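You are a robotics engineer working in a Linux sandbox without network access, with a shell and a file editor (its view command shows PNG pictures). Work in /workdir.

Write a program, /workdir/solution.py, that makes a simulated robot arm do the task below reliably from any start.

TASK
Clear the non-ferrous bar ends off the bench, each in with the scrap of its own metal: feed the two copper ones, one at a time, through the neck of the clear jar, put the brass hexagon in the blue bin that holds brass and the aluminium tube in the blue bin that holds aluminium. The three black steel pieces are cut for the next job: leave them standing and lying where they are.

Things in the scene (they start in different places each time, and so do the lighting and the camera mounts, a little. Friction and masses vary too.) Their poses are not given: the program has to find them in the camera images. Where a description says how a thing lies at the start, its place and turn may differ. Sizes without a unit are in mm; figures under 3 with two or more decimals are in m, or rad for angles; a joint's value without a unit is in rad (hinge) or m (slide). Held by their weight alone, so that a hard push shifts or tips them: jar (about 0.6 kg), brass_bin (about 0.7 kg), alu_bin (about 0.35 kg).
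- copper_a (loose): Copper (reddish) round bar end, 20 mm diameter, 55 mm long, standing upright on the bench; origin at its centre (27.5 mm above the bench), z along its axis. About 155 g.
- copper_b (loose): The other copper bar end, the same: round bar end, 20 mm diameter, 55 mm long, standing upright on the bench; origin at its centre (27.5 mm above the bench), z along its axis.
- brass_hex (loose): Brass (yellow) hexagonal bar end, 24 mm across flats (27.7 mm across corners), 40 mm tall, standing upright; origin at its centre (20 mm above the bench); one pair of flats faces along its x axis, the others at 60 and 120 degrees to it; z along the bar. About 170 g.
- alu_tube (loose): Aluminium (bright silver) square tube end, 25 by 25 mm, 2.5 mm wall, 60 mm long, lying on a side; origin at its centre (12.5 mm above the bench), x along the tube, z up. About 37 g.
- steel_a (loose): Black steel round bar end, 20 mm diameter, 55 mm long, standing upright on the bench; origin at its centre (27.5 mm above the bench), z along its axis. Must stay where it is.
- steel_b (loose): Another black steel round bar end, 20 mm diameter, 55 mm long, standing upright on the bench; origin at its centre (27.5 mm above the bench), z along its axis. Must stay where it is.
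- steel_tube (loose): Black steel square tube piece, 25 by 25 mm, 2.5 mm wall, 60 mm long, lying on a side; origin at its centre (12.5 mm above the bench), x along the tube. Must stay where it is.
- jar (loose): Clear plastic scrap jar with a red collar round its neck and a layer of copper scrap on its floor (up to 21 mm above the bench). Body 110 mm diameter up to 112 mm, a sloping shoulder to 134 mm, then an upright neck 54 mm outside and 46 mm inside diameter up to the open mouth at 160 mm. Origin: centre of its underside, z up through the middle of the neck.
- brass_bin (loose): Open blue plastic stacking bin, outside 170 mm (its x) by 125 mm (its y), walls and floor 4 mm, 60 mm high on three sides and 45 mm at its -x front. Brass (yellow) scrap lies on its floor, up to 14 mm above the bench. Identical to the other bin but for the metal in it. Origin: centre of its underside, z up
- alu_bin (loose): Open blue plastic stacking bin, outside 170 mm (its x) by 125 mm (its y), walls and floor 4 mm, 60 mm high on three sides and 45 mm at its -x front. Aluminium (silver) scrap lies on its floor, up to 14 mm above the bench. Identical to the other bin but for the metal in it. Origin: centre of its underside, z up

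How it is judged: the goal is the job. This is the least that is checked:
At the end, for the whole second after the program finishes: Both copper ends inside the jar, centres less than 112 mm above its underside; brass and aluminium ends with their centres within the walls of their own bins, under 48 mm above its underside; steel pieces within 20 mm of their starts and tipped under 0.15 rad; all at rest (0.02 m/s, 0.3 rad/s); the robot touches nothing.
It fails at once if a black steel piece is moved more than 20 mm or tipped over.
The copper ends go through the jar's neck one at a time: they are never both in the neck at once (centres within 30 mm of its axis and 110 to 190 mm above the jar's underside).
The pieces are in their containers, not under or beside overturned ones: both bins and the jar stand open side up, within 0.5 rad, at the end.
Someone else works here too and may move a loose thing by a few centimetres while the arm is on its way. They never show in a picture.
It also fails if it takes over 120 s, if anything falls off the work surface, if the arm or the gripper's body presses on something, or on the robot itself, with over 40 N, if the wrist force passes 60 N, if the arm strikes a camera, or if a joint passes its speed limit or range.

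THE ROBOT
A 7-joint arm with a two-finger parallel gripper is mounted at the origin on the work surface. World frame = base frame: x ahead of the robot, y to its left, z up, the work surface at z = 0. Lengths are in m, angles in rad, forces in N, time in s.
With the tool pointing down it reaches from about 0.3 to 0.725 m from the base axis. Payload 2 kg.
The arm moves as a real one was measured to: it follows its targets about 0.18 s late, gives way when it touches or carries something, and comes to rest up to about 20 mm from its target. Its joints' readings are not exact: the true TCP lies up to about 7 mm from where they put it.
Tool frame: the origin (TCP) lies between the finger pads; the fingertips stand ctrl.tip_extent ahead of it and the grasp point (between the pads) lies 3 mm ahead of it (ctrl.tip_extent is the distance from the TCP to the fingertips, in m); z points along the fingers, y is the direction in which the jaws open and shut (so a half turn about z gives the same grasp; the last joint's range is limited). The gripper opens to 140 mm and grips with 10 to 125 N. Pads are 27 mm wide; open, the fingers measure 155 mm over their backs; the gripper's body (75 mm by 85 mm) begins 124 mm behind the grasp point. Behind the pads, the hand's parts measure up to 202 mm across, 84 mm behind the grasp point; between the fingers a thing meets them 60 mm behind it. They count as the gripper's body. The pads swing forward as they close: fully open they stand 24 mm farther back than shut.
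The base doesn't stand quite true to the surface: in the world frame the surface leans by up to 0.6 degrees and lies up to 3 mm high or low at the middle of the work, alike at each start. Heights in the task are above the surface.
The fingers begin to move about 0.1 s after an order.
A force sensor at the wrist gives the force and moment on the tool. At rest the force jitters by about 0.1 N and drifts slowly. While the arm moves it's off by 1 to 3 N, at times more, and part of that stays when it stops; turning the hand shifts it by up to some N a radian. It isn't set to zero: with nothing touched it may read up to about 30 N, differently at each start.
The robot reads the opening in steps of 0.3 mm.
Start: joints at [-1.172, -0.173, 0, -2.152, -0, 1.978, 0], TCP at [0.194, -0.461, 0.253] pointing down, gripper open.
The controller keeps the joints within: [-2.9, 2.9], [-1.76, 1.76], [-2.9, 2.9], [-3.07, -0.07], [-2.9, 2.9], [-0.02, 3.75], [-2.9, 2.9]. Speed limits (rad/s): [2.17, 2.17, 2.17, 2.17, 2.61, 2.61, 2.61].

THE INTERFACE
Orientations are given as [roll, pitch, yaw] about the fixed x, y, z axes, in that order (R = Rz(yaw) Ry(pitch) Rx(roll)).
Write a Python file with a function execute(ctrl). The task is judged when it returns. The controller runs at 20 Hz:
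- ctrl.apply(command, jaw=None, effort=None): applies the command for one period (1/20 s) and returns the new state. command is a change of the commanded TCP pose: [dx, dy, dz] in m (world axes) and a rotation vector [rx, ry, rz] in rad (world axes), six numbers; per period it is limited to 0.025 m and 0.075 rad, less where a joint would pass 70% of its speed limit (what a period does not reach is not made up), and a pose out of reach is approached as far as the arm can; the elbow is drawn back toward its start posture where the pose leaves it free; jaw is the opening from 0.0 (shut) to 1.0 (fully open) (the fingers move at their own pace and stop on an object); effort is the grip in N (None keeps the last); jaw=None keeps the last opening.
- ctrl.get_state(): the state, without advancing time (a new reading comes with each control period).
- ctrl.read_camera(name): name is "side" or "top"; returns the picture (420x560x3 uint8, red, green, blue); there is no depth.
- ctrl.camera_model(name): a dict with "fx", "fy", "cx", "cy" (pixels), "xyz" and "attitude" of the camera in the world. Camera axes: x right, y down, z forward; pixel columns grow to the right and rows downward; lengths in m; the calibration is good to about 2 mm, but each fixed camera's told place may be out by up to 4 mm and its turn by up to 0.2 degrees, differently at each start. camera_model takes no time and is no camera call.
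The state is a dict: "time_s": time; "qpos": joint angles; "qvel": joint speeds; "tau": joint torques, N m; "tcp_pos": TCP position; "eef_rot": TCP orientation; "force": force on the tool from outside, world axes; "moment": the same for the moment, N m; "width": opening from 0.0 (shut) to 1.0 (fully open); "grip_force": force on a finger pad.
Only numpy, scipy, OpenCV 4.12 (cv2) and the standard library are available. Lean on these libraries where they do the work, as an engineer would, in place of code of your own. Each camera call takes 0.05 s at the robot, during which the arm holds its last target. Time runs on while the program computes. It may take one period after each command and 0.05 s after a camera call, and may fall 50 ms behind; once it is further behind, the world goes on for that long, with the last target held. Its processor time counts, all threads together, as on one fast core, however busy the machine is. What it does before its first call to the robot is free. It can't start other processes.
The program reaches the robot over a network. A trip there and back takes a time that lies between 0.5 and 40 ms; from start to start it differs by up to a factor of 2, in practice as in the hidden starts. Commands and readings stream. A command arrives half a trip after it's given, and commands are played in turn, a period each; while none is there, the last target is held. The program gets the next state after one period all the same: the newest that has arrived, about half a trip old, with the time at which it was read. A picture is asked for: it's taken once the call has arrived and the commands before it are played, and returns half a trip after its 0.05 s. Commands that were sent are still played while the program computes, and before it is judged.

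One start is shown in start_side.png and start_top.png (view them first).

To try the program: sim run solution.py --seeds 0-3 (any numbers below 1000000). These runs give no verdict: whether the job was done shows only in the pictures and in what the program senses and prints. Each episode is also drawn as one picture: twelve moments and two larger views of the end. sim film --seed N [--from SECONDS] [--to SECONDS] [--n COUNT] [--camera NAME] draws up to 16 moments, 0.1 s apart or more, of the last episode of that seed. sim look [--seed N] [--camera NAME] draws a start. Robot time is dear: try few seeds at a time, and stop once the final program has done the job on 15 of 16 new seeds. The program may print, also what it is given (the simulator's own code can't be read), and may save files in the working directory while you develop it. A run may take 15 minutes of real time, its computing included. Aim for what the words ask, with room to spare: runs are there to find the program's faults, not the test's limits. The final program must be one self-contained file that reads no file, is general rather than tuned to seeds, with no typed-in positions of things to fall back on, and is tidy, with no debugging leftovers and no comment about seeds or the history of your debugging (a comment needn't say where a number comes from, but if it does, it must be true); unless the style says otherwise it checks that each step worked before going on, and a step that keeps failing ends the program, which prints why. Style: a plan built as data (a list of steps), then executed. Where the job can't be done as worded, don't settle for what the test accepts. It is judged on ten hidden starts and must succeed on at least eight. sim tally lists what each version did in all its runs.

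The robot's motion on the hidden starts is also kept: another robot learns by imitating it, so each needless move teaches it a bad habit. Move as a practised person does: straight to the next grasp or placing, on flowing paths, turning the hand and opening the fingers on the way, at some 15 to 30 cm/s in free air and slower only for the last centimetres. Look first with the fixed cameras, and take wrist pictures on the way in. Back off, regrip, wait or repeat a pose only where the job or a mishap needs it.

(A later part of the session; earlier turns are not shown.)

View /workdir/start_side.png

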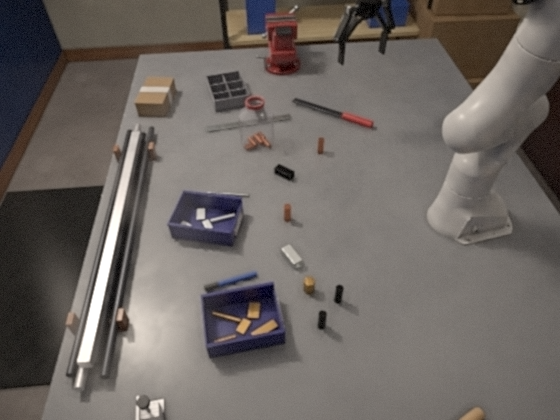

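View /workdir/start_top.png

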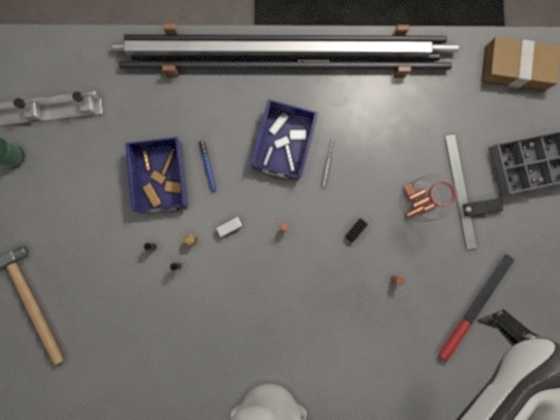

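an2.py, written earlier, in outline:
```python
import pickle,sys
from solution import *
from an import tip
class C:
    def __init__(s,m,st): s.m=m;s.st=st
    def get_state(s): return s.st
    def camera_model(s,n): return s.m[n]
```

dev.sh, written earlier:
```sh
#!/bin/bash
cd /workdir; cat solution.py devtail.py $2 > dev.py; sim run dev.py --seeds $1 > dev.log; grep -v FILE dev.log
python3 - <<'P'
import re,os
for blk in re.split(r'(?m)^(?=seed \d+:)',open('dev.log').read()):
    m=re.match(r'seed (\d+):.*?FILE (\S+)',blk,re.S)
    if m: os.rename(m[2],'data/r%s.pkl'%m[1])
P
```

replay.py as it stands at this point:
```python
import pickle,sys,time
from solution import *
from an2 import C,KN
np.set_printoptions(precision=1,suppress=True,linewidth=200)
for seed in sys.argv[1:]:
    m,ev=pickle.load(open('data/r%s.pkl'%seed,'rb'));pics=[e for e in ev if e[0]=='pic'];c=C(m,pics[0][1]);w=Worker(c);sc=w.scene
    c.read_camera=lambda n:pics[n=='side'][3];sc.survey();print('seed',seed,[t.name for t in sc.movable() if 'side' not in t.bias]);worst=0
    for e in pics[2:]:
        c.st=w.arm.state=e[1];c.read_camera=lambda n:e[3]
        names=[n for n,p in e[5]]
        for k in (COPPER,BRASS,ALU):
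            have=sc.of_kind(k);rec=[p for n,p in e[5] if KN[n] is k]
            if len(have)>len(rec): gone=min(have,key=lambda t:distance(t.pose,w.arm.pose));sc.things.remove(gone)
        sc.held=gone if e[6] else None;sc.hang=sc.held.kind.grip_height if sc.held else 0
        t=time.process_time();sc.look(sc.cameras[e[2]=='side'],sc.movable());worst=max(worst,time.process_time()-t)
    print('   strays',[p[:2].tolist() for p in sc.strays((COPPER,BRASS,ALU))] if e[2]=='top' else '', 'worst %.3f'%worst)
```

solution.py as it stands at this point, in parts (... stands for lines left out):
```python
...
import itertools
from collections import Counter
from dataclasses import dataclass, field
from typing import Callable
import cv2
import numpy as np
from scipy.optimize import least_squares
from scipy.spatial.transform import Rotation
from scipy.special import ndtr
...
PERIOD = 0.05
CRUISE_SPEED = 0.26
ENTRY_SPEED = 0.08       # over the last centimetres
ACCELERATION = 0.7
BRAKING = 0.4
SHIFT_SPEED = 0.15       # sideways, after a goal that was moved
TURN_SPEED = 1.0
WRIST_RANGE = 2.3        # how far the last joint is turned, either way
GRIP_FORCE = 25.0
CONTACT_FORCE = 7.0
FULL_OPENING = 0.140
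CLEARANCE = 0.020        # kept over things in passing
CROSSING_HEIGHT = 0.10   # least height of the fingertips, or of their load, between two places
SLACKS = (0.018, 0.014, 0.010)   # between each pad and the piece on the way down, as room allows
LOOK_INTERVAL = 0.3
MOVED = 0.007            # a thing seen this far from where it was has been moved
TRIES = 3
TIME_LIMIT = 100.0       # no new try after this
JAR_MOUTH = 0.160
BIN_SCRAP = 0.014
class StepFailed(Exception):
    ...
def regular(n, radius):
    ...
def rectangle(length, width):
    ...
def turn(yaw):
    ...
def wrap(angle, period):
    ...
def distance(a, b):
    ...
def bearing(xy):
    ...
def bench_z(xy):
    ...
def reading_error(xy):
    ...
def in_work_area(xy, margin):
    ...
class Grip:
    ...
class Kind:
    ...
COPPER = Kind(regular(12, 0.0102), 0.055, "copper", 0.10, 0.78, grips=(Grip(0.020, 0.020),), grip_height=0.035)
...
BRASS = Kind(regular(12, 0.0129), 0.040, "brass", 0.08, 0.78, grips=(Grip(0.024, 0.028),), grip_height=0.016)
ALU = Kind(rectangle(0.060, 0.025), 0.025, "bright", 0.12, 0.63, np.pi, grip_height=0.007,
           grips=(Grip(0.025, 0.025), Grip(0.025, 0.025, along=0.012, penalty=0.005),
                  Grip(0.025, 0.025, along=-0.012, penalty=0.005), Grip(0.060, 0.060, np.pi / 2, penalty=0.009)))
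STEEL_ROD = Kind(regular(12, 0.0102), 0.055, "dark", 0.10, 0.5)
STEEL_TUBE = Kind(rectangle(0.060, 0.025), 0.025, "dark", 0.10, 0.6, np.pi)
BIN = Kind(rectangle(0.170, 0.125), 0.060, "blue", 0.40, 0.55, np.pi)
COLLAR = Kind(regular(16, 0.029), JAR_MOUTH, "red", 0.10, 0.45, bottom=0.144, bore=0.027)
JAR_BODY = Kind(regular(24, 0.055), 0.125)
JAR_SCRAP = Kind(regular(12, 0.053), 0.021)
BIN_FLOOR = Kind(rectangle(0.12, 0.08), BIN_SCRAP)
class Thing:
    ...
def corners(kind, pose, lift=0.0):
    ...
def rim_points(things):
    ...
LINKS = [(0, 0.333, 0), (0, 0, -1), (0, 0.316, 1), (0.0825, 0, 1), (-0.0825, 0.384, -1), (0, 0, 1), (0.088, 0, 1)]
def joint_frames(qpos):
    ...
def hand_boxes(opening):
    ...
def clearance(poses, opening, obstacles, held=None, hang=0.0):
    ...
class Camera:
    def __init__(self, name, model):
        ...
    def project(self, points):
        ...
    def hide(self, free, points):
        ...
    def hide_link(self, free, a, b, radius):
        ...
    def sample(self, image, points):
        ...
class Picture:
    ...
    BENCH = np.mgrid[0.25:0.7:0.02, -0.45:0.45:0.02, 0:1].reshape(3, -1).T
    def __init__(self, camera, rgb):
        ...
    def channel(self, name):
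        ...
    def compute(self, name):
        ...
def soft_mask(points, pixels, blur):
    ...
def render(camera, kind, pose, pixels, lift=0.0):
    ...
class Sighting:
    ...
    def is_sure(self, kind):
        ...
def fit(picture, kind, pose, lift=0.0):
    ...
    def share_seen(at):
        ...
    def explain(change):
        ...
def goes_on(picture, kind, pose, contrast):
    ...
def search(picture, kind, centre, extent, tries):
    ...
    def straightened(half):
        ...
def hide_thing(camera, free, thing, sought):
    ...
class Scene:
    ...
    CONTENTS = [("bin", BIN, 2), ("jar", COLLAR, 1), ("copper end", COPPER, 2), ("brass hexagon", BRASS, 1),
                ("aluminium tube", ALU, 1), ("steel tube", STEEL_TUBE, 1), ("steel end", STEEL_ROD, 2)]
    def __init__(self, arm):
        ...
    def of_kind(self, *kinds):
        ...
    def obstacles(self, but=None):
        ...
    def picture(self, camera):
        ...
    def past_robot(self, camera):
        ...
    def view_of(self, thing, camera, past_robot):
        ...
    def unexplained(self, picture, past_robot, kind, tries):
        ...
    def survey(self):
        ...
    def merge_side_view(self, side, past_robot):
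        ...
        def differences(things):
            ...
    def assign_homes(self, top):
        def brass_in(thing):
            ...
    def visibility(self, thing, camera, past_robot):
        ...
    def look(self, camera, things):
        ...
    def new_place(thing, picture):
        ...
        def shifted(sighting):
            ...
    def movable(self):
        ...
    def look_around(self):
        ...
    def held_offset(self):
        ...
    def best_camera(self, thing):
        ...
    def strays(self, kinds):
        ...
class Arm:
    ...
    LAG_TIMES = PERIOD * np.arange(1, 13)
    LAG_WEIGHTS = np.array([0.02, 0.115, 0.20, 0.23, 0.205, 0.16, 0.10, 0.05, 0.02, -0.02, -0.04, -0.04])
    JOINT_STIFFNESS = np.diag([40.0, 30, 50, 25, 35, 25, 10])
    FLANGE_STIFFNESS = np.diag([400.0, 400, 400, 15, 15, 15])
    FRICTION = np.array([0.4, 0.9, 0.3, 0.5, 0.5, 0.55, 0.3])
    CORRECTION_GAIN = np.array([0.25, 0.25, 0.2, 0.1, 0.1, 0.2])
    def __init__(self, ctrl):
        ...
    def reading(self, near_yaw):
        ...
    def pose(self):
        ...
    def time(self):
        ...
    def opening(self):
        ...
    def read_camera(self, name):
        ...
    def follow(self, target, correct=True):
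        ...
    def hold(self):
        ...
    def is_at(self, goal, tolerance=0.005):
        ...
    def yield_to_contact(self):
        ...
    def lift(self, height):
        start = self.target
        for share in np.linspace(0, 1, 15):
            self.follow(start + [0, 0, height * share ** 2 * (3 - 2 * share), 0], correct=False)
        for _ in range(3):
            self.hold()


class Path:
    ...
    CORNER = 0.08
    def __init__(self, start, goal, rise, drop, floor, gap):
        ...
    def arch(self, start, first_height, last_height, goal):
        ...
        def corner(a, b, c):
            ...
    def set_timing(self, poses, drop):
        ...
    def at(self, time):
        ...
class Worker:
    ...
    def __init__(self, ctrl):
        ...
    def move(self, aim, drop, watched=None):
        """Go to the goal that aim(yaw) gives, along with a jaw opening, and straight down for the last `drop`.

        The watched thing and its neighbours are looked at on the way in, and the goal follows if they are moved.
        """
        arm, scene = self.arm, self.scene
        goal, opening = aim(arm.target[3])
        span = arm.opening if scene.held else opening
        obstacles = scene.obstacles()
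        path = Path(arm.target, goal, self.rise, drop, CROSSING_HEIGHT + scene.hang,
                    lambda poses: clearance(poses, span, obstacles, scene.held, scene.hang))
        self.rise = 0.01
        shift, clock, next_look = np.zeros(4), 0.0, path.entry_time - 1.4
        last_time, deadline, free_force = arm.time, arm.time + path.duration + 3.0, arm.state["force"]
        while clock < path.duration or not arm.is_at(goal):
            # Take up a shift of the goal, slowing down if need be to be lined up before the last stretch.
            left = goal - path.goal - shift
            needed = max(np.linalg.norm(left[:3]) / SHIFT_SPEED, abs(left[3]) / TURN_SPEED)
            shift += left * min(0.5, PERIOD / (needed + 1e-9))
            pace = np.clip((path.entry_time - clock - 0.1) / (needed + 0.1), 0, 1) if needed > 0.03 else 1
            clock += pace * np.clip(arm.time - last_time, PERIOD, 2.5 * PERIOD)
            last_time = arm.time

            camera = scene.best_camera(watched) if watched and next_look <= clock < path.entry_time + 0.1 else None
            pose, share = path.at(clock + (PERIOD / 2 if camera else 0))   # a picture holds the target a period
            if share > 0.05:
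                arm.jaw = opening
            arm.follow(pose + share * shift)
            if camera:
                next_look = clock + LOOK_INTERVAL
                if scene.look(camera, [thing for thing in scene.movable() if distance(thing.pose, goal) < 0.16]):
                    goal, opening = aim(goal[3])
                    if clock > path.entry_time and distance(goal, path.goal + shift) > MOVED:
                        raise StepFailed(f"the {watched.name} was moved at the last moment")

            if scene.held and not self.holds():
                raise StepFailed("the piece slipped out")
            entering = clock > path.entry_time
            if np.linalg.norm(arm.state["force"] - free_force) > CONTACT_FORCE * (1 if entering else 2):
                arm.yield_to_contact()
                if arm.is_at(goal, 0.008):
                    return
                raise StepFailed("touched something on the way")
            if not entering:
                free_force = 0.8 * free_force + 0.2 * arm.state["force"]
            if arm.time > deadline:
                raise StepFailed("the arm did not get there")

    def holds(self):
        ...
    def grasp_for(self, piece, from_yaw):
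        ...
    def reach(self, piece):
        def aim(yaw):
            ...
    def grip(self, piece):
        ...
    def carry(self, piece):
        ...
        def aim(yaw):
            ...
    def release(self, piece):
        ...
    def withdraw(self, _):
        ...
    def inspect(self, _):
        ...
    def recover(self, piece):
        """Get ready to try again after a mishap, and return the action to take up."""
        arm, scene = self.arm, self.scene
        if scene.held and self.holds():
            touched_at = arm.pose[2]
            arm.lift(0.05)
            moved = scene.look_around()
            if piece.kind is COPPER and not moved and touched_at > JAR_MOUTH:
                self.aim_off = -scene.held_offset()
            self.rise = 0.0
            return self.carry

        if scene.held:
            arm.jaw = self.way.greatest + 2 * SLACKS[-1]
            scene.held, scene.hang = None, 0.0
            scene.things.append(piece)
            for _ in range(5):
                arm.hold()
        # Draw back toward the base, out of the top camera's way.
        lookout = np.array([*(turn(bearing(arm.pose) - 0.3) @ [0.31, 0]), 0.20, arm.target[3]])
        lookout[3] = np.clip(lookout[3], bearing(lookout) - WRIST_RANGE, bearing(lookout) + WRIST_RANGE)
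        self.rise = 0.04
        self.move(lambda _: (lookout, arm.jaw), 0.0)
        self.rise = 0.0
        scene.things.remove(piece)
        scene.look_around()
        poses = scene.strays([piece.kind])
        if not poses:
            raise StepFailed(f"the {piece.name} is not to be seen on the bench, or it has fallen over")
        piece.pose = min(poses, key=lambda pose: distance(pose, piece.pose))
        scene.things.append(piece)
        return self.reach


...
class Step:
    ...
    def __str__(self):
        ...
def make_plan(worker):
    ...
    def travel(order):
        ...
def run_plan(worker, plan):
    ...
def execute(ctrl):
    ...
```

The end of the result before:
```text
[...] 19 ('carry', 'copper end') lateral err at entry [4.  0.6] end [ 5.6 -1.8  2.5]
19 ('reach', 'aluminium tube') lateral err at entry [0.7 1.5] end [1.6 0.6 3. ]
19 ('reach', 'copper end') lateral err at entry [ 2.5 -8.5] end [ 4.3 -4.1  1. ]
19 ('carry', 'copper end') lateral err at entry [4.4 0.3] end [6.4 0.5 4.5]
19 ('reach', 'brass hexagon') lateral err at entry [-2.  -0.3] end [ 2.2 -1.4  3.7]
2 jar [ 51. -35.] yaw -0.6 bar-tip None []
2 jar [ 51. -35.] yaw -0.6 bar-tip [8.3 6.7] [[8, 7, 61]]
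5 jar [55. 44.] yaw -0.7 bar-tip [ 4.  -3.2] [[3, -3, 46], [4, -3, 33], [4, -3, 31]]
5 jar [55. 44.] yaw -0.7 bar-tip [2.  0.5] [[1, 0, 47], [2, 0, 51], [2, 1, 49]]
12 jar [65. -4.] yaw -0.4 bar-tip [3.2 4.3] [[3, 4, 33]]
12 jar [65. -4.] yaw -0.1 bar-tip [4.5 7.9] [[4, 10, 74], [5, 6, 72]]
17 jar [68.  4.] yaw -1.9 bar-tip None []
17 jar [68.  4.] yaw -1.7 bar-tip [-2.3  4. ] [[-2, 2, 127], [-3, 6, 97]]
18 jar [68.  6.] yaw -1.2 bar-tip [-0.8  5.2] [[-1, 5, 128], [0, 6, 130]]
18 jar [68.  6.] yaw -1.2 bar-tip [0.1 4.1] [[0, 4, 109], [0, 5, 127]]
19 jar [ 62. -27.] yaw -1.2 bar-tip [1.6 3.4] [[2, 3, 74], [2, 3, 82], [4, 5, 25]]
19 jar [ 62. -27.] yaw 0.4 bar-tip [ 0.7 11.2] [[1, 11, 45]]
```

```bash
cd /workdir; sed -i 's/return st\[.tcp_pos.\]+.022\*R\[:,2\],R/p=st["tcp_pos"]+.022*R[:,2];return p+reading_error(p),R/' an.py; cat >> devtail.py <<'E'
_rel=Worker.release
def release(self,p):
    if _SNAP and p.kind is COPPER: self.arm.ctrl.ev.append(('snap',self.arm.state,'side',self.arm.ctrl.c.read_camera('side'),None,[(t.name,t.pose.copy()) for t in self.scene.things],self.scene.hang,[c.xyz.copy() for c in self.scene.cameras]))
    return _rel(self,p)
Worker.release=release
_SNAP=True
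E
cat > fault.py <<'E'

_seen=Counter();_blind=[False];_np=Scene.new_place
Scene.new_place=staticmethod(lambda t,p:None if _blind[0] else _np(t,p))
_reach,_carry,_recover,_err,_follow=Worker.reach,Worker.carry,Worker.recover,reading_error,Arm.follow
_hook=[None];_ex=np.zeros(3)
def reading_error(xy): return _err(xy)+_ex
def follow(self,t,correct=True):
    if _hook[0] and _hook[0](): _hook[0]=None
    return _follow(self,t,correct)
Arm.follow=follow
def reach(self,p):
    _seen['r',p.kind]+=1;n=_seen['r',p.kind];yaw=self.grasp_for(p,self.arm.target[3])[0][3]
    if p.kind is COPPER and n==1: _blind[0]=True;p.pose[:2]+=turn(yaw)[:,1]*.031;print('INJECT finger on bar')
    if p.kind is BRASS and n==1: _blind[0]=True;p.pose[:2]+=turn(yaw)[:,0]*.034;print('INJECT miss')
    return _reach(self,p)
def carry(self,p):
    _seen['c',p.kind]+=1;n=_seen['c',p.kind];home=self.scene.homes[p.kind]
    if p.kind is COPPER and n==1:
        def h():
            if self.arm.pose[2]>.15: _ex[:]=[.013,.012,0];print('INJECT hand off by 18 mm');return True
        _hook[0]=h
    if p.kind is COPPER and n>1 and not _ex.any(): home.pose[:2]+=[.02,-.025];print('INJECT jar belief')
    if p.kind is BRASS: home.pose[:2]+=[-.02,-.025];print('INJECT bin belief')
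    if p.kind is ALU and n==1:
        def h():
            if self.arm.pose[2]>.03:
                self.arm.jaw=.05;_hook[0]=None;[self.arm.hold() for _ in range(6)];self.arm.jaw=0;[self.arm.hold() for _ in range(6)];print('INJECT drop');return True
        _hook[0]=h
    r=_carry(self,p);return r
_rel2=Worker.release
def release(self,p):
    r=_rel2(self,p);_ex[:]=0;return r
def recover(self,p):
    _blind[0]=False;r=_recover(self,p);print('recovered ->',r.__name__,self.aim_off);return r
Worker.reach,Worker.carry,Worker.recover,Worker.release=reach,carry,recover,release
E
./dev.sh 7,9 fault.py
```

```text
seed 7: ran (15.22 s, 0.53 s of it while the program computed)
  peaks (forces smoothed over 0.04 s; joint_speed as a share of its limit): {'wrist_N': 19.98, 'joint_speed': 0.43}
  printed:
    INJECT miss
      3.7 s: 'grip brass hexagon' failed: the jaws closed to 0 mm
    recovered -> reach [0. 0.]
      [8.6 grip brass hexagon w=22.8]
    INJECT bin belief
      9.7 s: the brass bin was moved 32 mm
    INJECT finger on bar
     13.8 s: 'reach copper end' failed: touched something on the way
     13.9 s: stopped: touched something on the way
seed 9: ran (42.89 s, 0.7 s of it while the program computed)
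  peaks (forces smoothed over 0.04 s; joint_speed as a share of its limit): {'wrist_N': 4.2, 'joint_speed': 0.58}; upsets: ['copper_a was moved 22 mm at 2.1 s']
  printed:
    INJECT finger on bar
      4.7 s: 'grip copper end' failed: the jaws closed to 0 mm
    recovered -> reach [0. 0.]
      [9.7 grip copper end w=18.2]
    INJECT hand off by 18 mm
      [14.4 grip copper end w=18.2]
    INJECT jar belief
     14.6 s: the jar was moved 32 mm
    INJECT miss
     20.2 s: 'grip brass hexagon' failed: the jaws closed to 0 mm
    recovered -> reach [0. 0.]
      [25.0 grip brass hexagon w=25.7]
    INJECT bin belief
     25.1 s: the brass bin was moved 32 mm
      [30.5 grip aluminium tube w=23.7]
    INJECT drop
     31.6 s: 'carry aluminium tube' failed: the piece slipped out
    recovered -> reach [0. 0.]
      [36.5 grip aluminium tube w=23.7]
     41.5 s: done
seed 7 drawn, picture: /workdir/pics/film_47_7.png
seed 9 drawn, picture: /workdir/pics/film_47_9.png
2 run
```

```bash
cd /workdir; sim film --seed 9 --from 10.6 --to 12.1 --n 16 --camera side; cat > snap.py <<'E'
from an2 import *
tiles=[]
for seed in sys.argv[1:]:
    m,ev=pickle.load(open('data/r%s.pkl'%seed,'rb'))
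    for e in ev:
        if e[0]!='snap': continue
        w=restore(m,e);cam=w.scene.cameras[1];j=w.scene.of_kind(COLLAR)[0];p=w.arm.pose
        u=cam.project([*j.pose[:2],.16]).astype(int);o=u-[22,24];Z=7
        t=cv2.warpAffine(e[3],np.array([[Z,0,-o[0]*Z+3],[0,Z,-o[1]*Z+3]],float),(43*Z,46*Z),flags=cv2.INTER_CUBIC);t=(255*(t/255)**.7).astype(np.uint8)
        P=Picture(cam,e[3]);P.free=w.scene.past_robot(cam);jp=fit(P,COLLAR,j.pose).pose
        c=corners(COPPER,jp,p[2]-e[6]-bench_z(p))
        cv2.polylines(t,[cv2.convexHull(((cam.project(c)-o)*Z+3).astype(np.int32))],True,(0,255,0))
        cv2.putText(t,'%s y%.2f e%s'%(seed,p[1],((p[:2]-j.pose[:2])*1e3).round()),(3,14),0,.5,(255,255,0));tiles.append(t)
while len(tiles)%6: tiles.append(tiles[0]*0)
cv2.imwrite('g.png',np.vstack([np.hstack(tiles[i:i+6]) for i in range(0,len(tiles),6)])[...,::-1])
E
python3 snap.py 9; ls -t pics | head -1; cp pics/$(ls -t pics | head -1) f.png
```

View /workdir/g.png

View /workdir/pics/film_47_9.png

```text
picture: /workdir/pics/part_0_9.png
part_0_9.png
```

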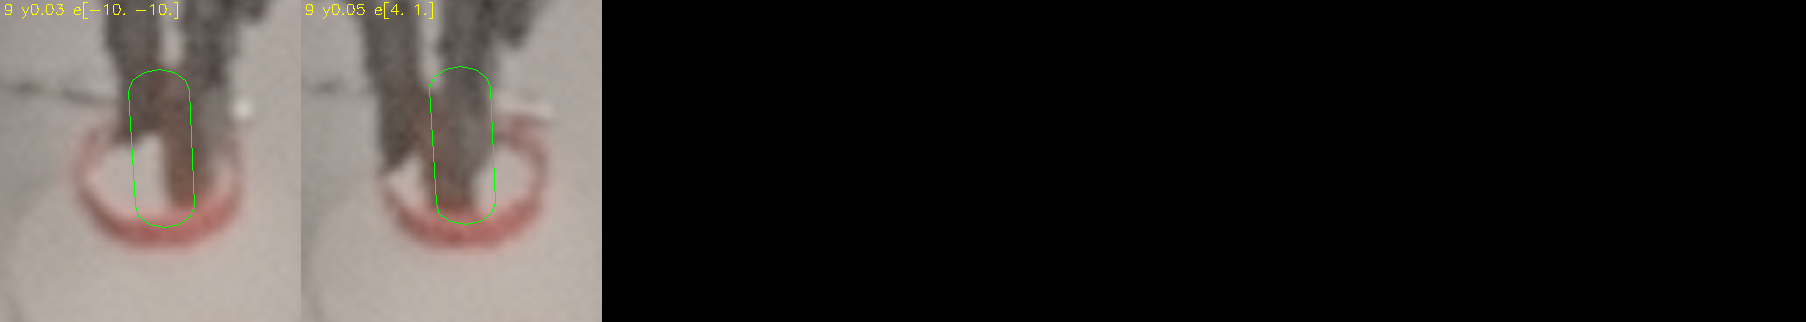

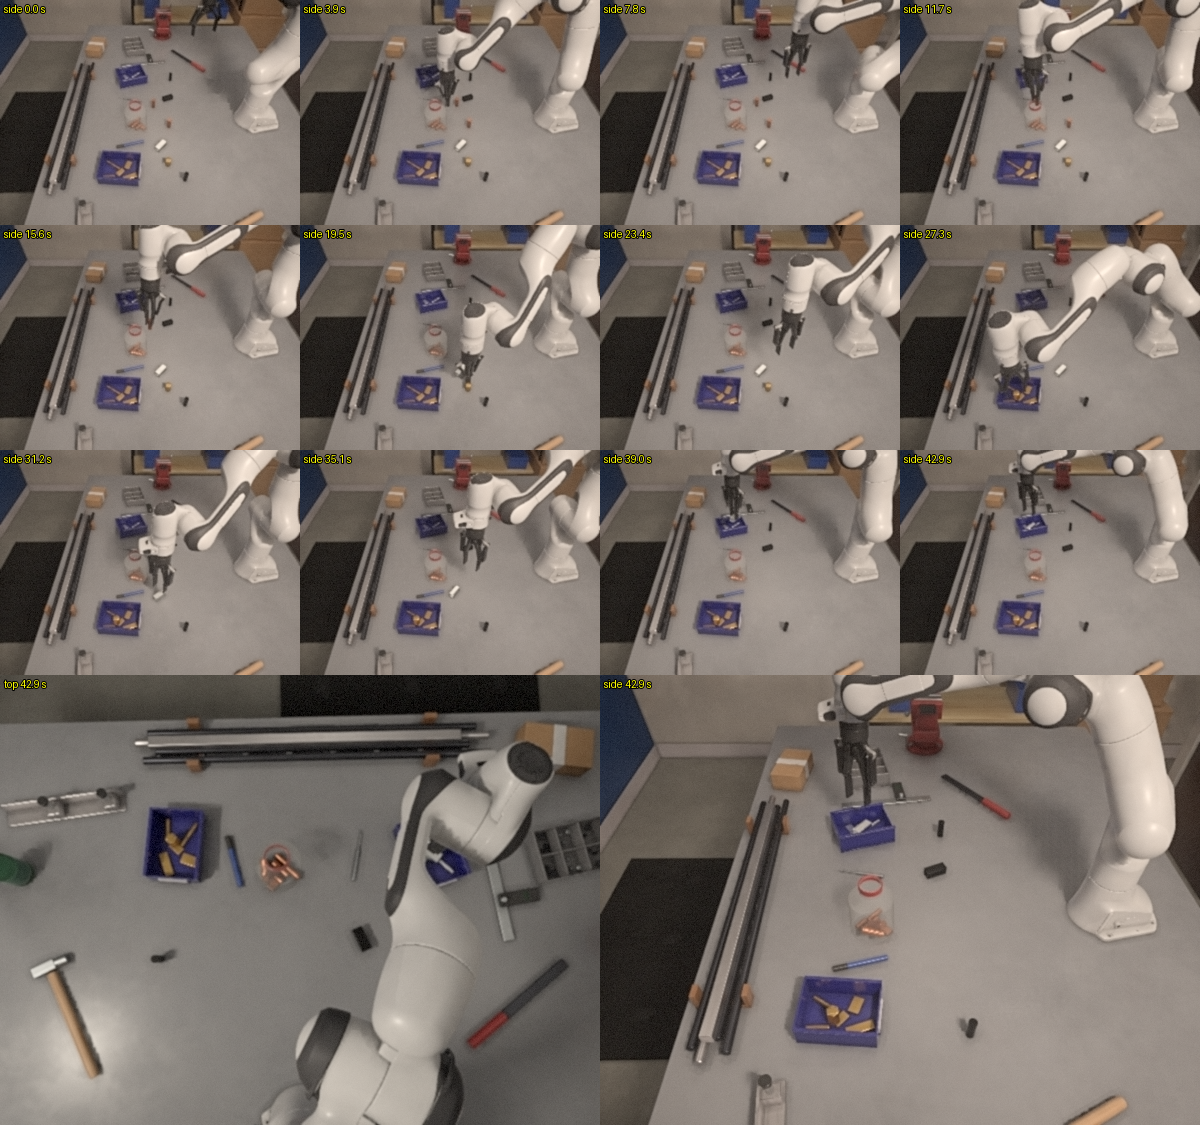

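```bash
cd /workdir; python3 - <<'E'
s=open('solution.py').read()
def rep(a,b):
    global s
    assert s.count(a)==1,a
    s=s.replace(a,b)
rep('''(3 - 2 * share), 0], correct=False)
        for _ in range(3):
            self.hold()
''','''(3 - 2 * share), 0])
        for _ in range(3):
            self.follow(self.target)
''')
rep('''        # Draw back toward''','''        arm.lift(0.05)
        # Draw back toward''')
rep('''        self.rise = 0.04
        self.move(lambda _: (lookout''','''        self.rise = 0.01
        self.move(lambda _: (lookout''')
open('solution.py','w').write(s)
E
sed -i 's/\[.013,.012,0\]/[-.013,-.012,0]/' fault.py; ./dev.sh 7,16 fault.py; python3 snap.py 7 16
```

View /workdir/g.png

```text
seed 7: ran (24.85 s, 0.47 s of it while the program computed)
  peaks (forces smoothed over 0.04 s; joint_speed as a share of its limit): {'wrist_N': 19.99, 'joint_speed': 0.58}
  printed:
    INJECT miss
      3.7 s: 'grip brass hexagon' failed: the jaws closed to 0 mm
    recovered -> reach [0. 0.]
      [9.3 grip brass hexagon w=22.8]
    INJECT bin belief
     10.4 s: the brass bin was moved 32 mm
    INJECT finger on bar
     14.5 s: 'reach copper end' failed: touched something on the way
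    recovered -> reach [0. 0.]
      [19.8 grip copper end w=18.2]
    INJECT hand off by 18 mm
     21.7 s: 'carry copper end' failed: touched something on the way
    recovered -> carry [-0. -0.]
     23.6 s: 'carry copper end' failed: touched something on the way
     23.6 s: stopped: gave up on 'carry copper end': touched something on the way
seed 16: ran (38.71 s, 0.69 s of it while the program computed)
  peaks (forces smoothed over 0.04 s; joint_speed as a share of its limit): {'wrist_N': 12.01, 'joint_speed': 0.61}; upsets: ['copper_a was moved 20 mm at 1.4 s']
  printed:
    INJECT finger on bar
      [3.4 grip copper end w=18.2]
    INJECT hand off by 18 mm
      [8.6 grip copper end w=18.2]
    INJECT jar belief
     10.4 s: 'carry copper end' failed: touched something on the way
     11.4 s: the jar was moved 32 mm
    recovered -> carry [0. 0.]
    INJECT jar belief
     11.6 s: the jar was moved 32 mm
      [16.2 grip aluminium tube w=23.7]
    INJECT drop
     17.3 s: 'carry aluminium tube' failed: the piece slipped out
    recovered -> reach [0. 0.]
      [22.5 grip aluminium tube w=23.7]
    INJECT miss
     28.2 s: 'grip brass hexagon' failed: the jaws closed to 0 mm
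    recovered -> reach [0. 0.]
      [33.6 grip brass hexagon w=25.4]
    INJECT bin belief
     34.3 s: the brass bin was moved 32 mm
     37.2 s: done
seed 7 drawn, picture: /workdir/pics/film_49_7.png
seed 16 drawn, picture: /workdir/pics/film_49_16.png
2 run
```

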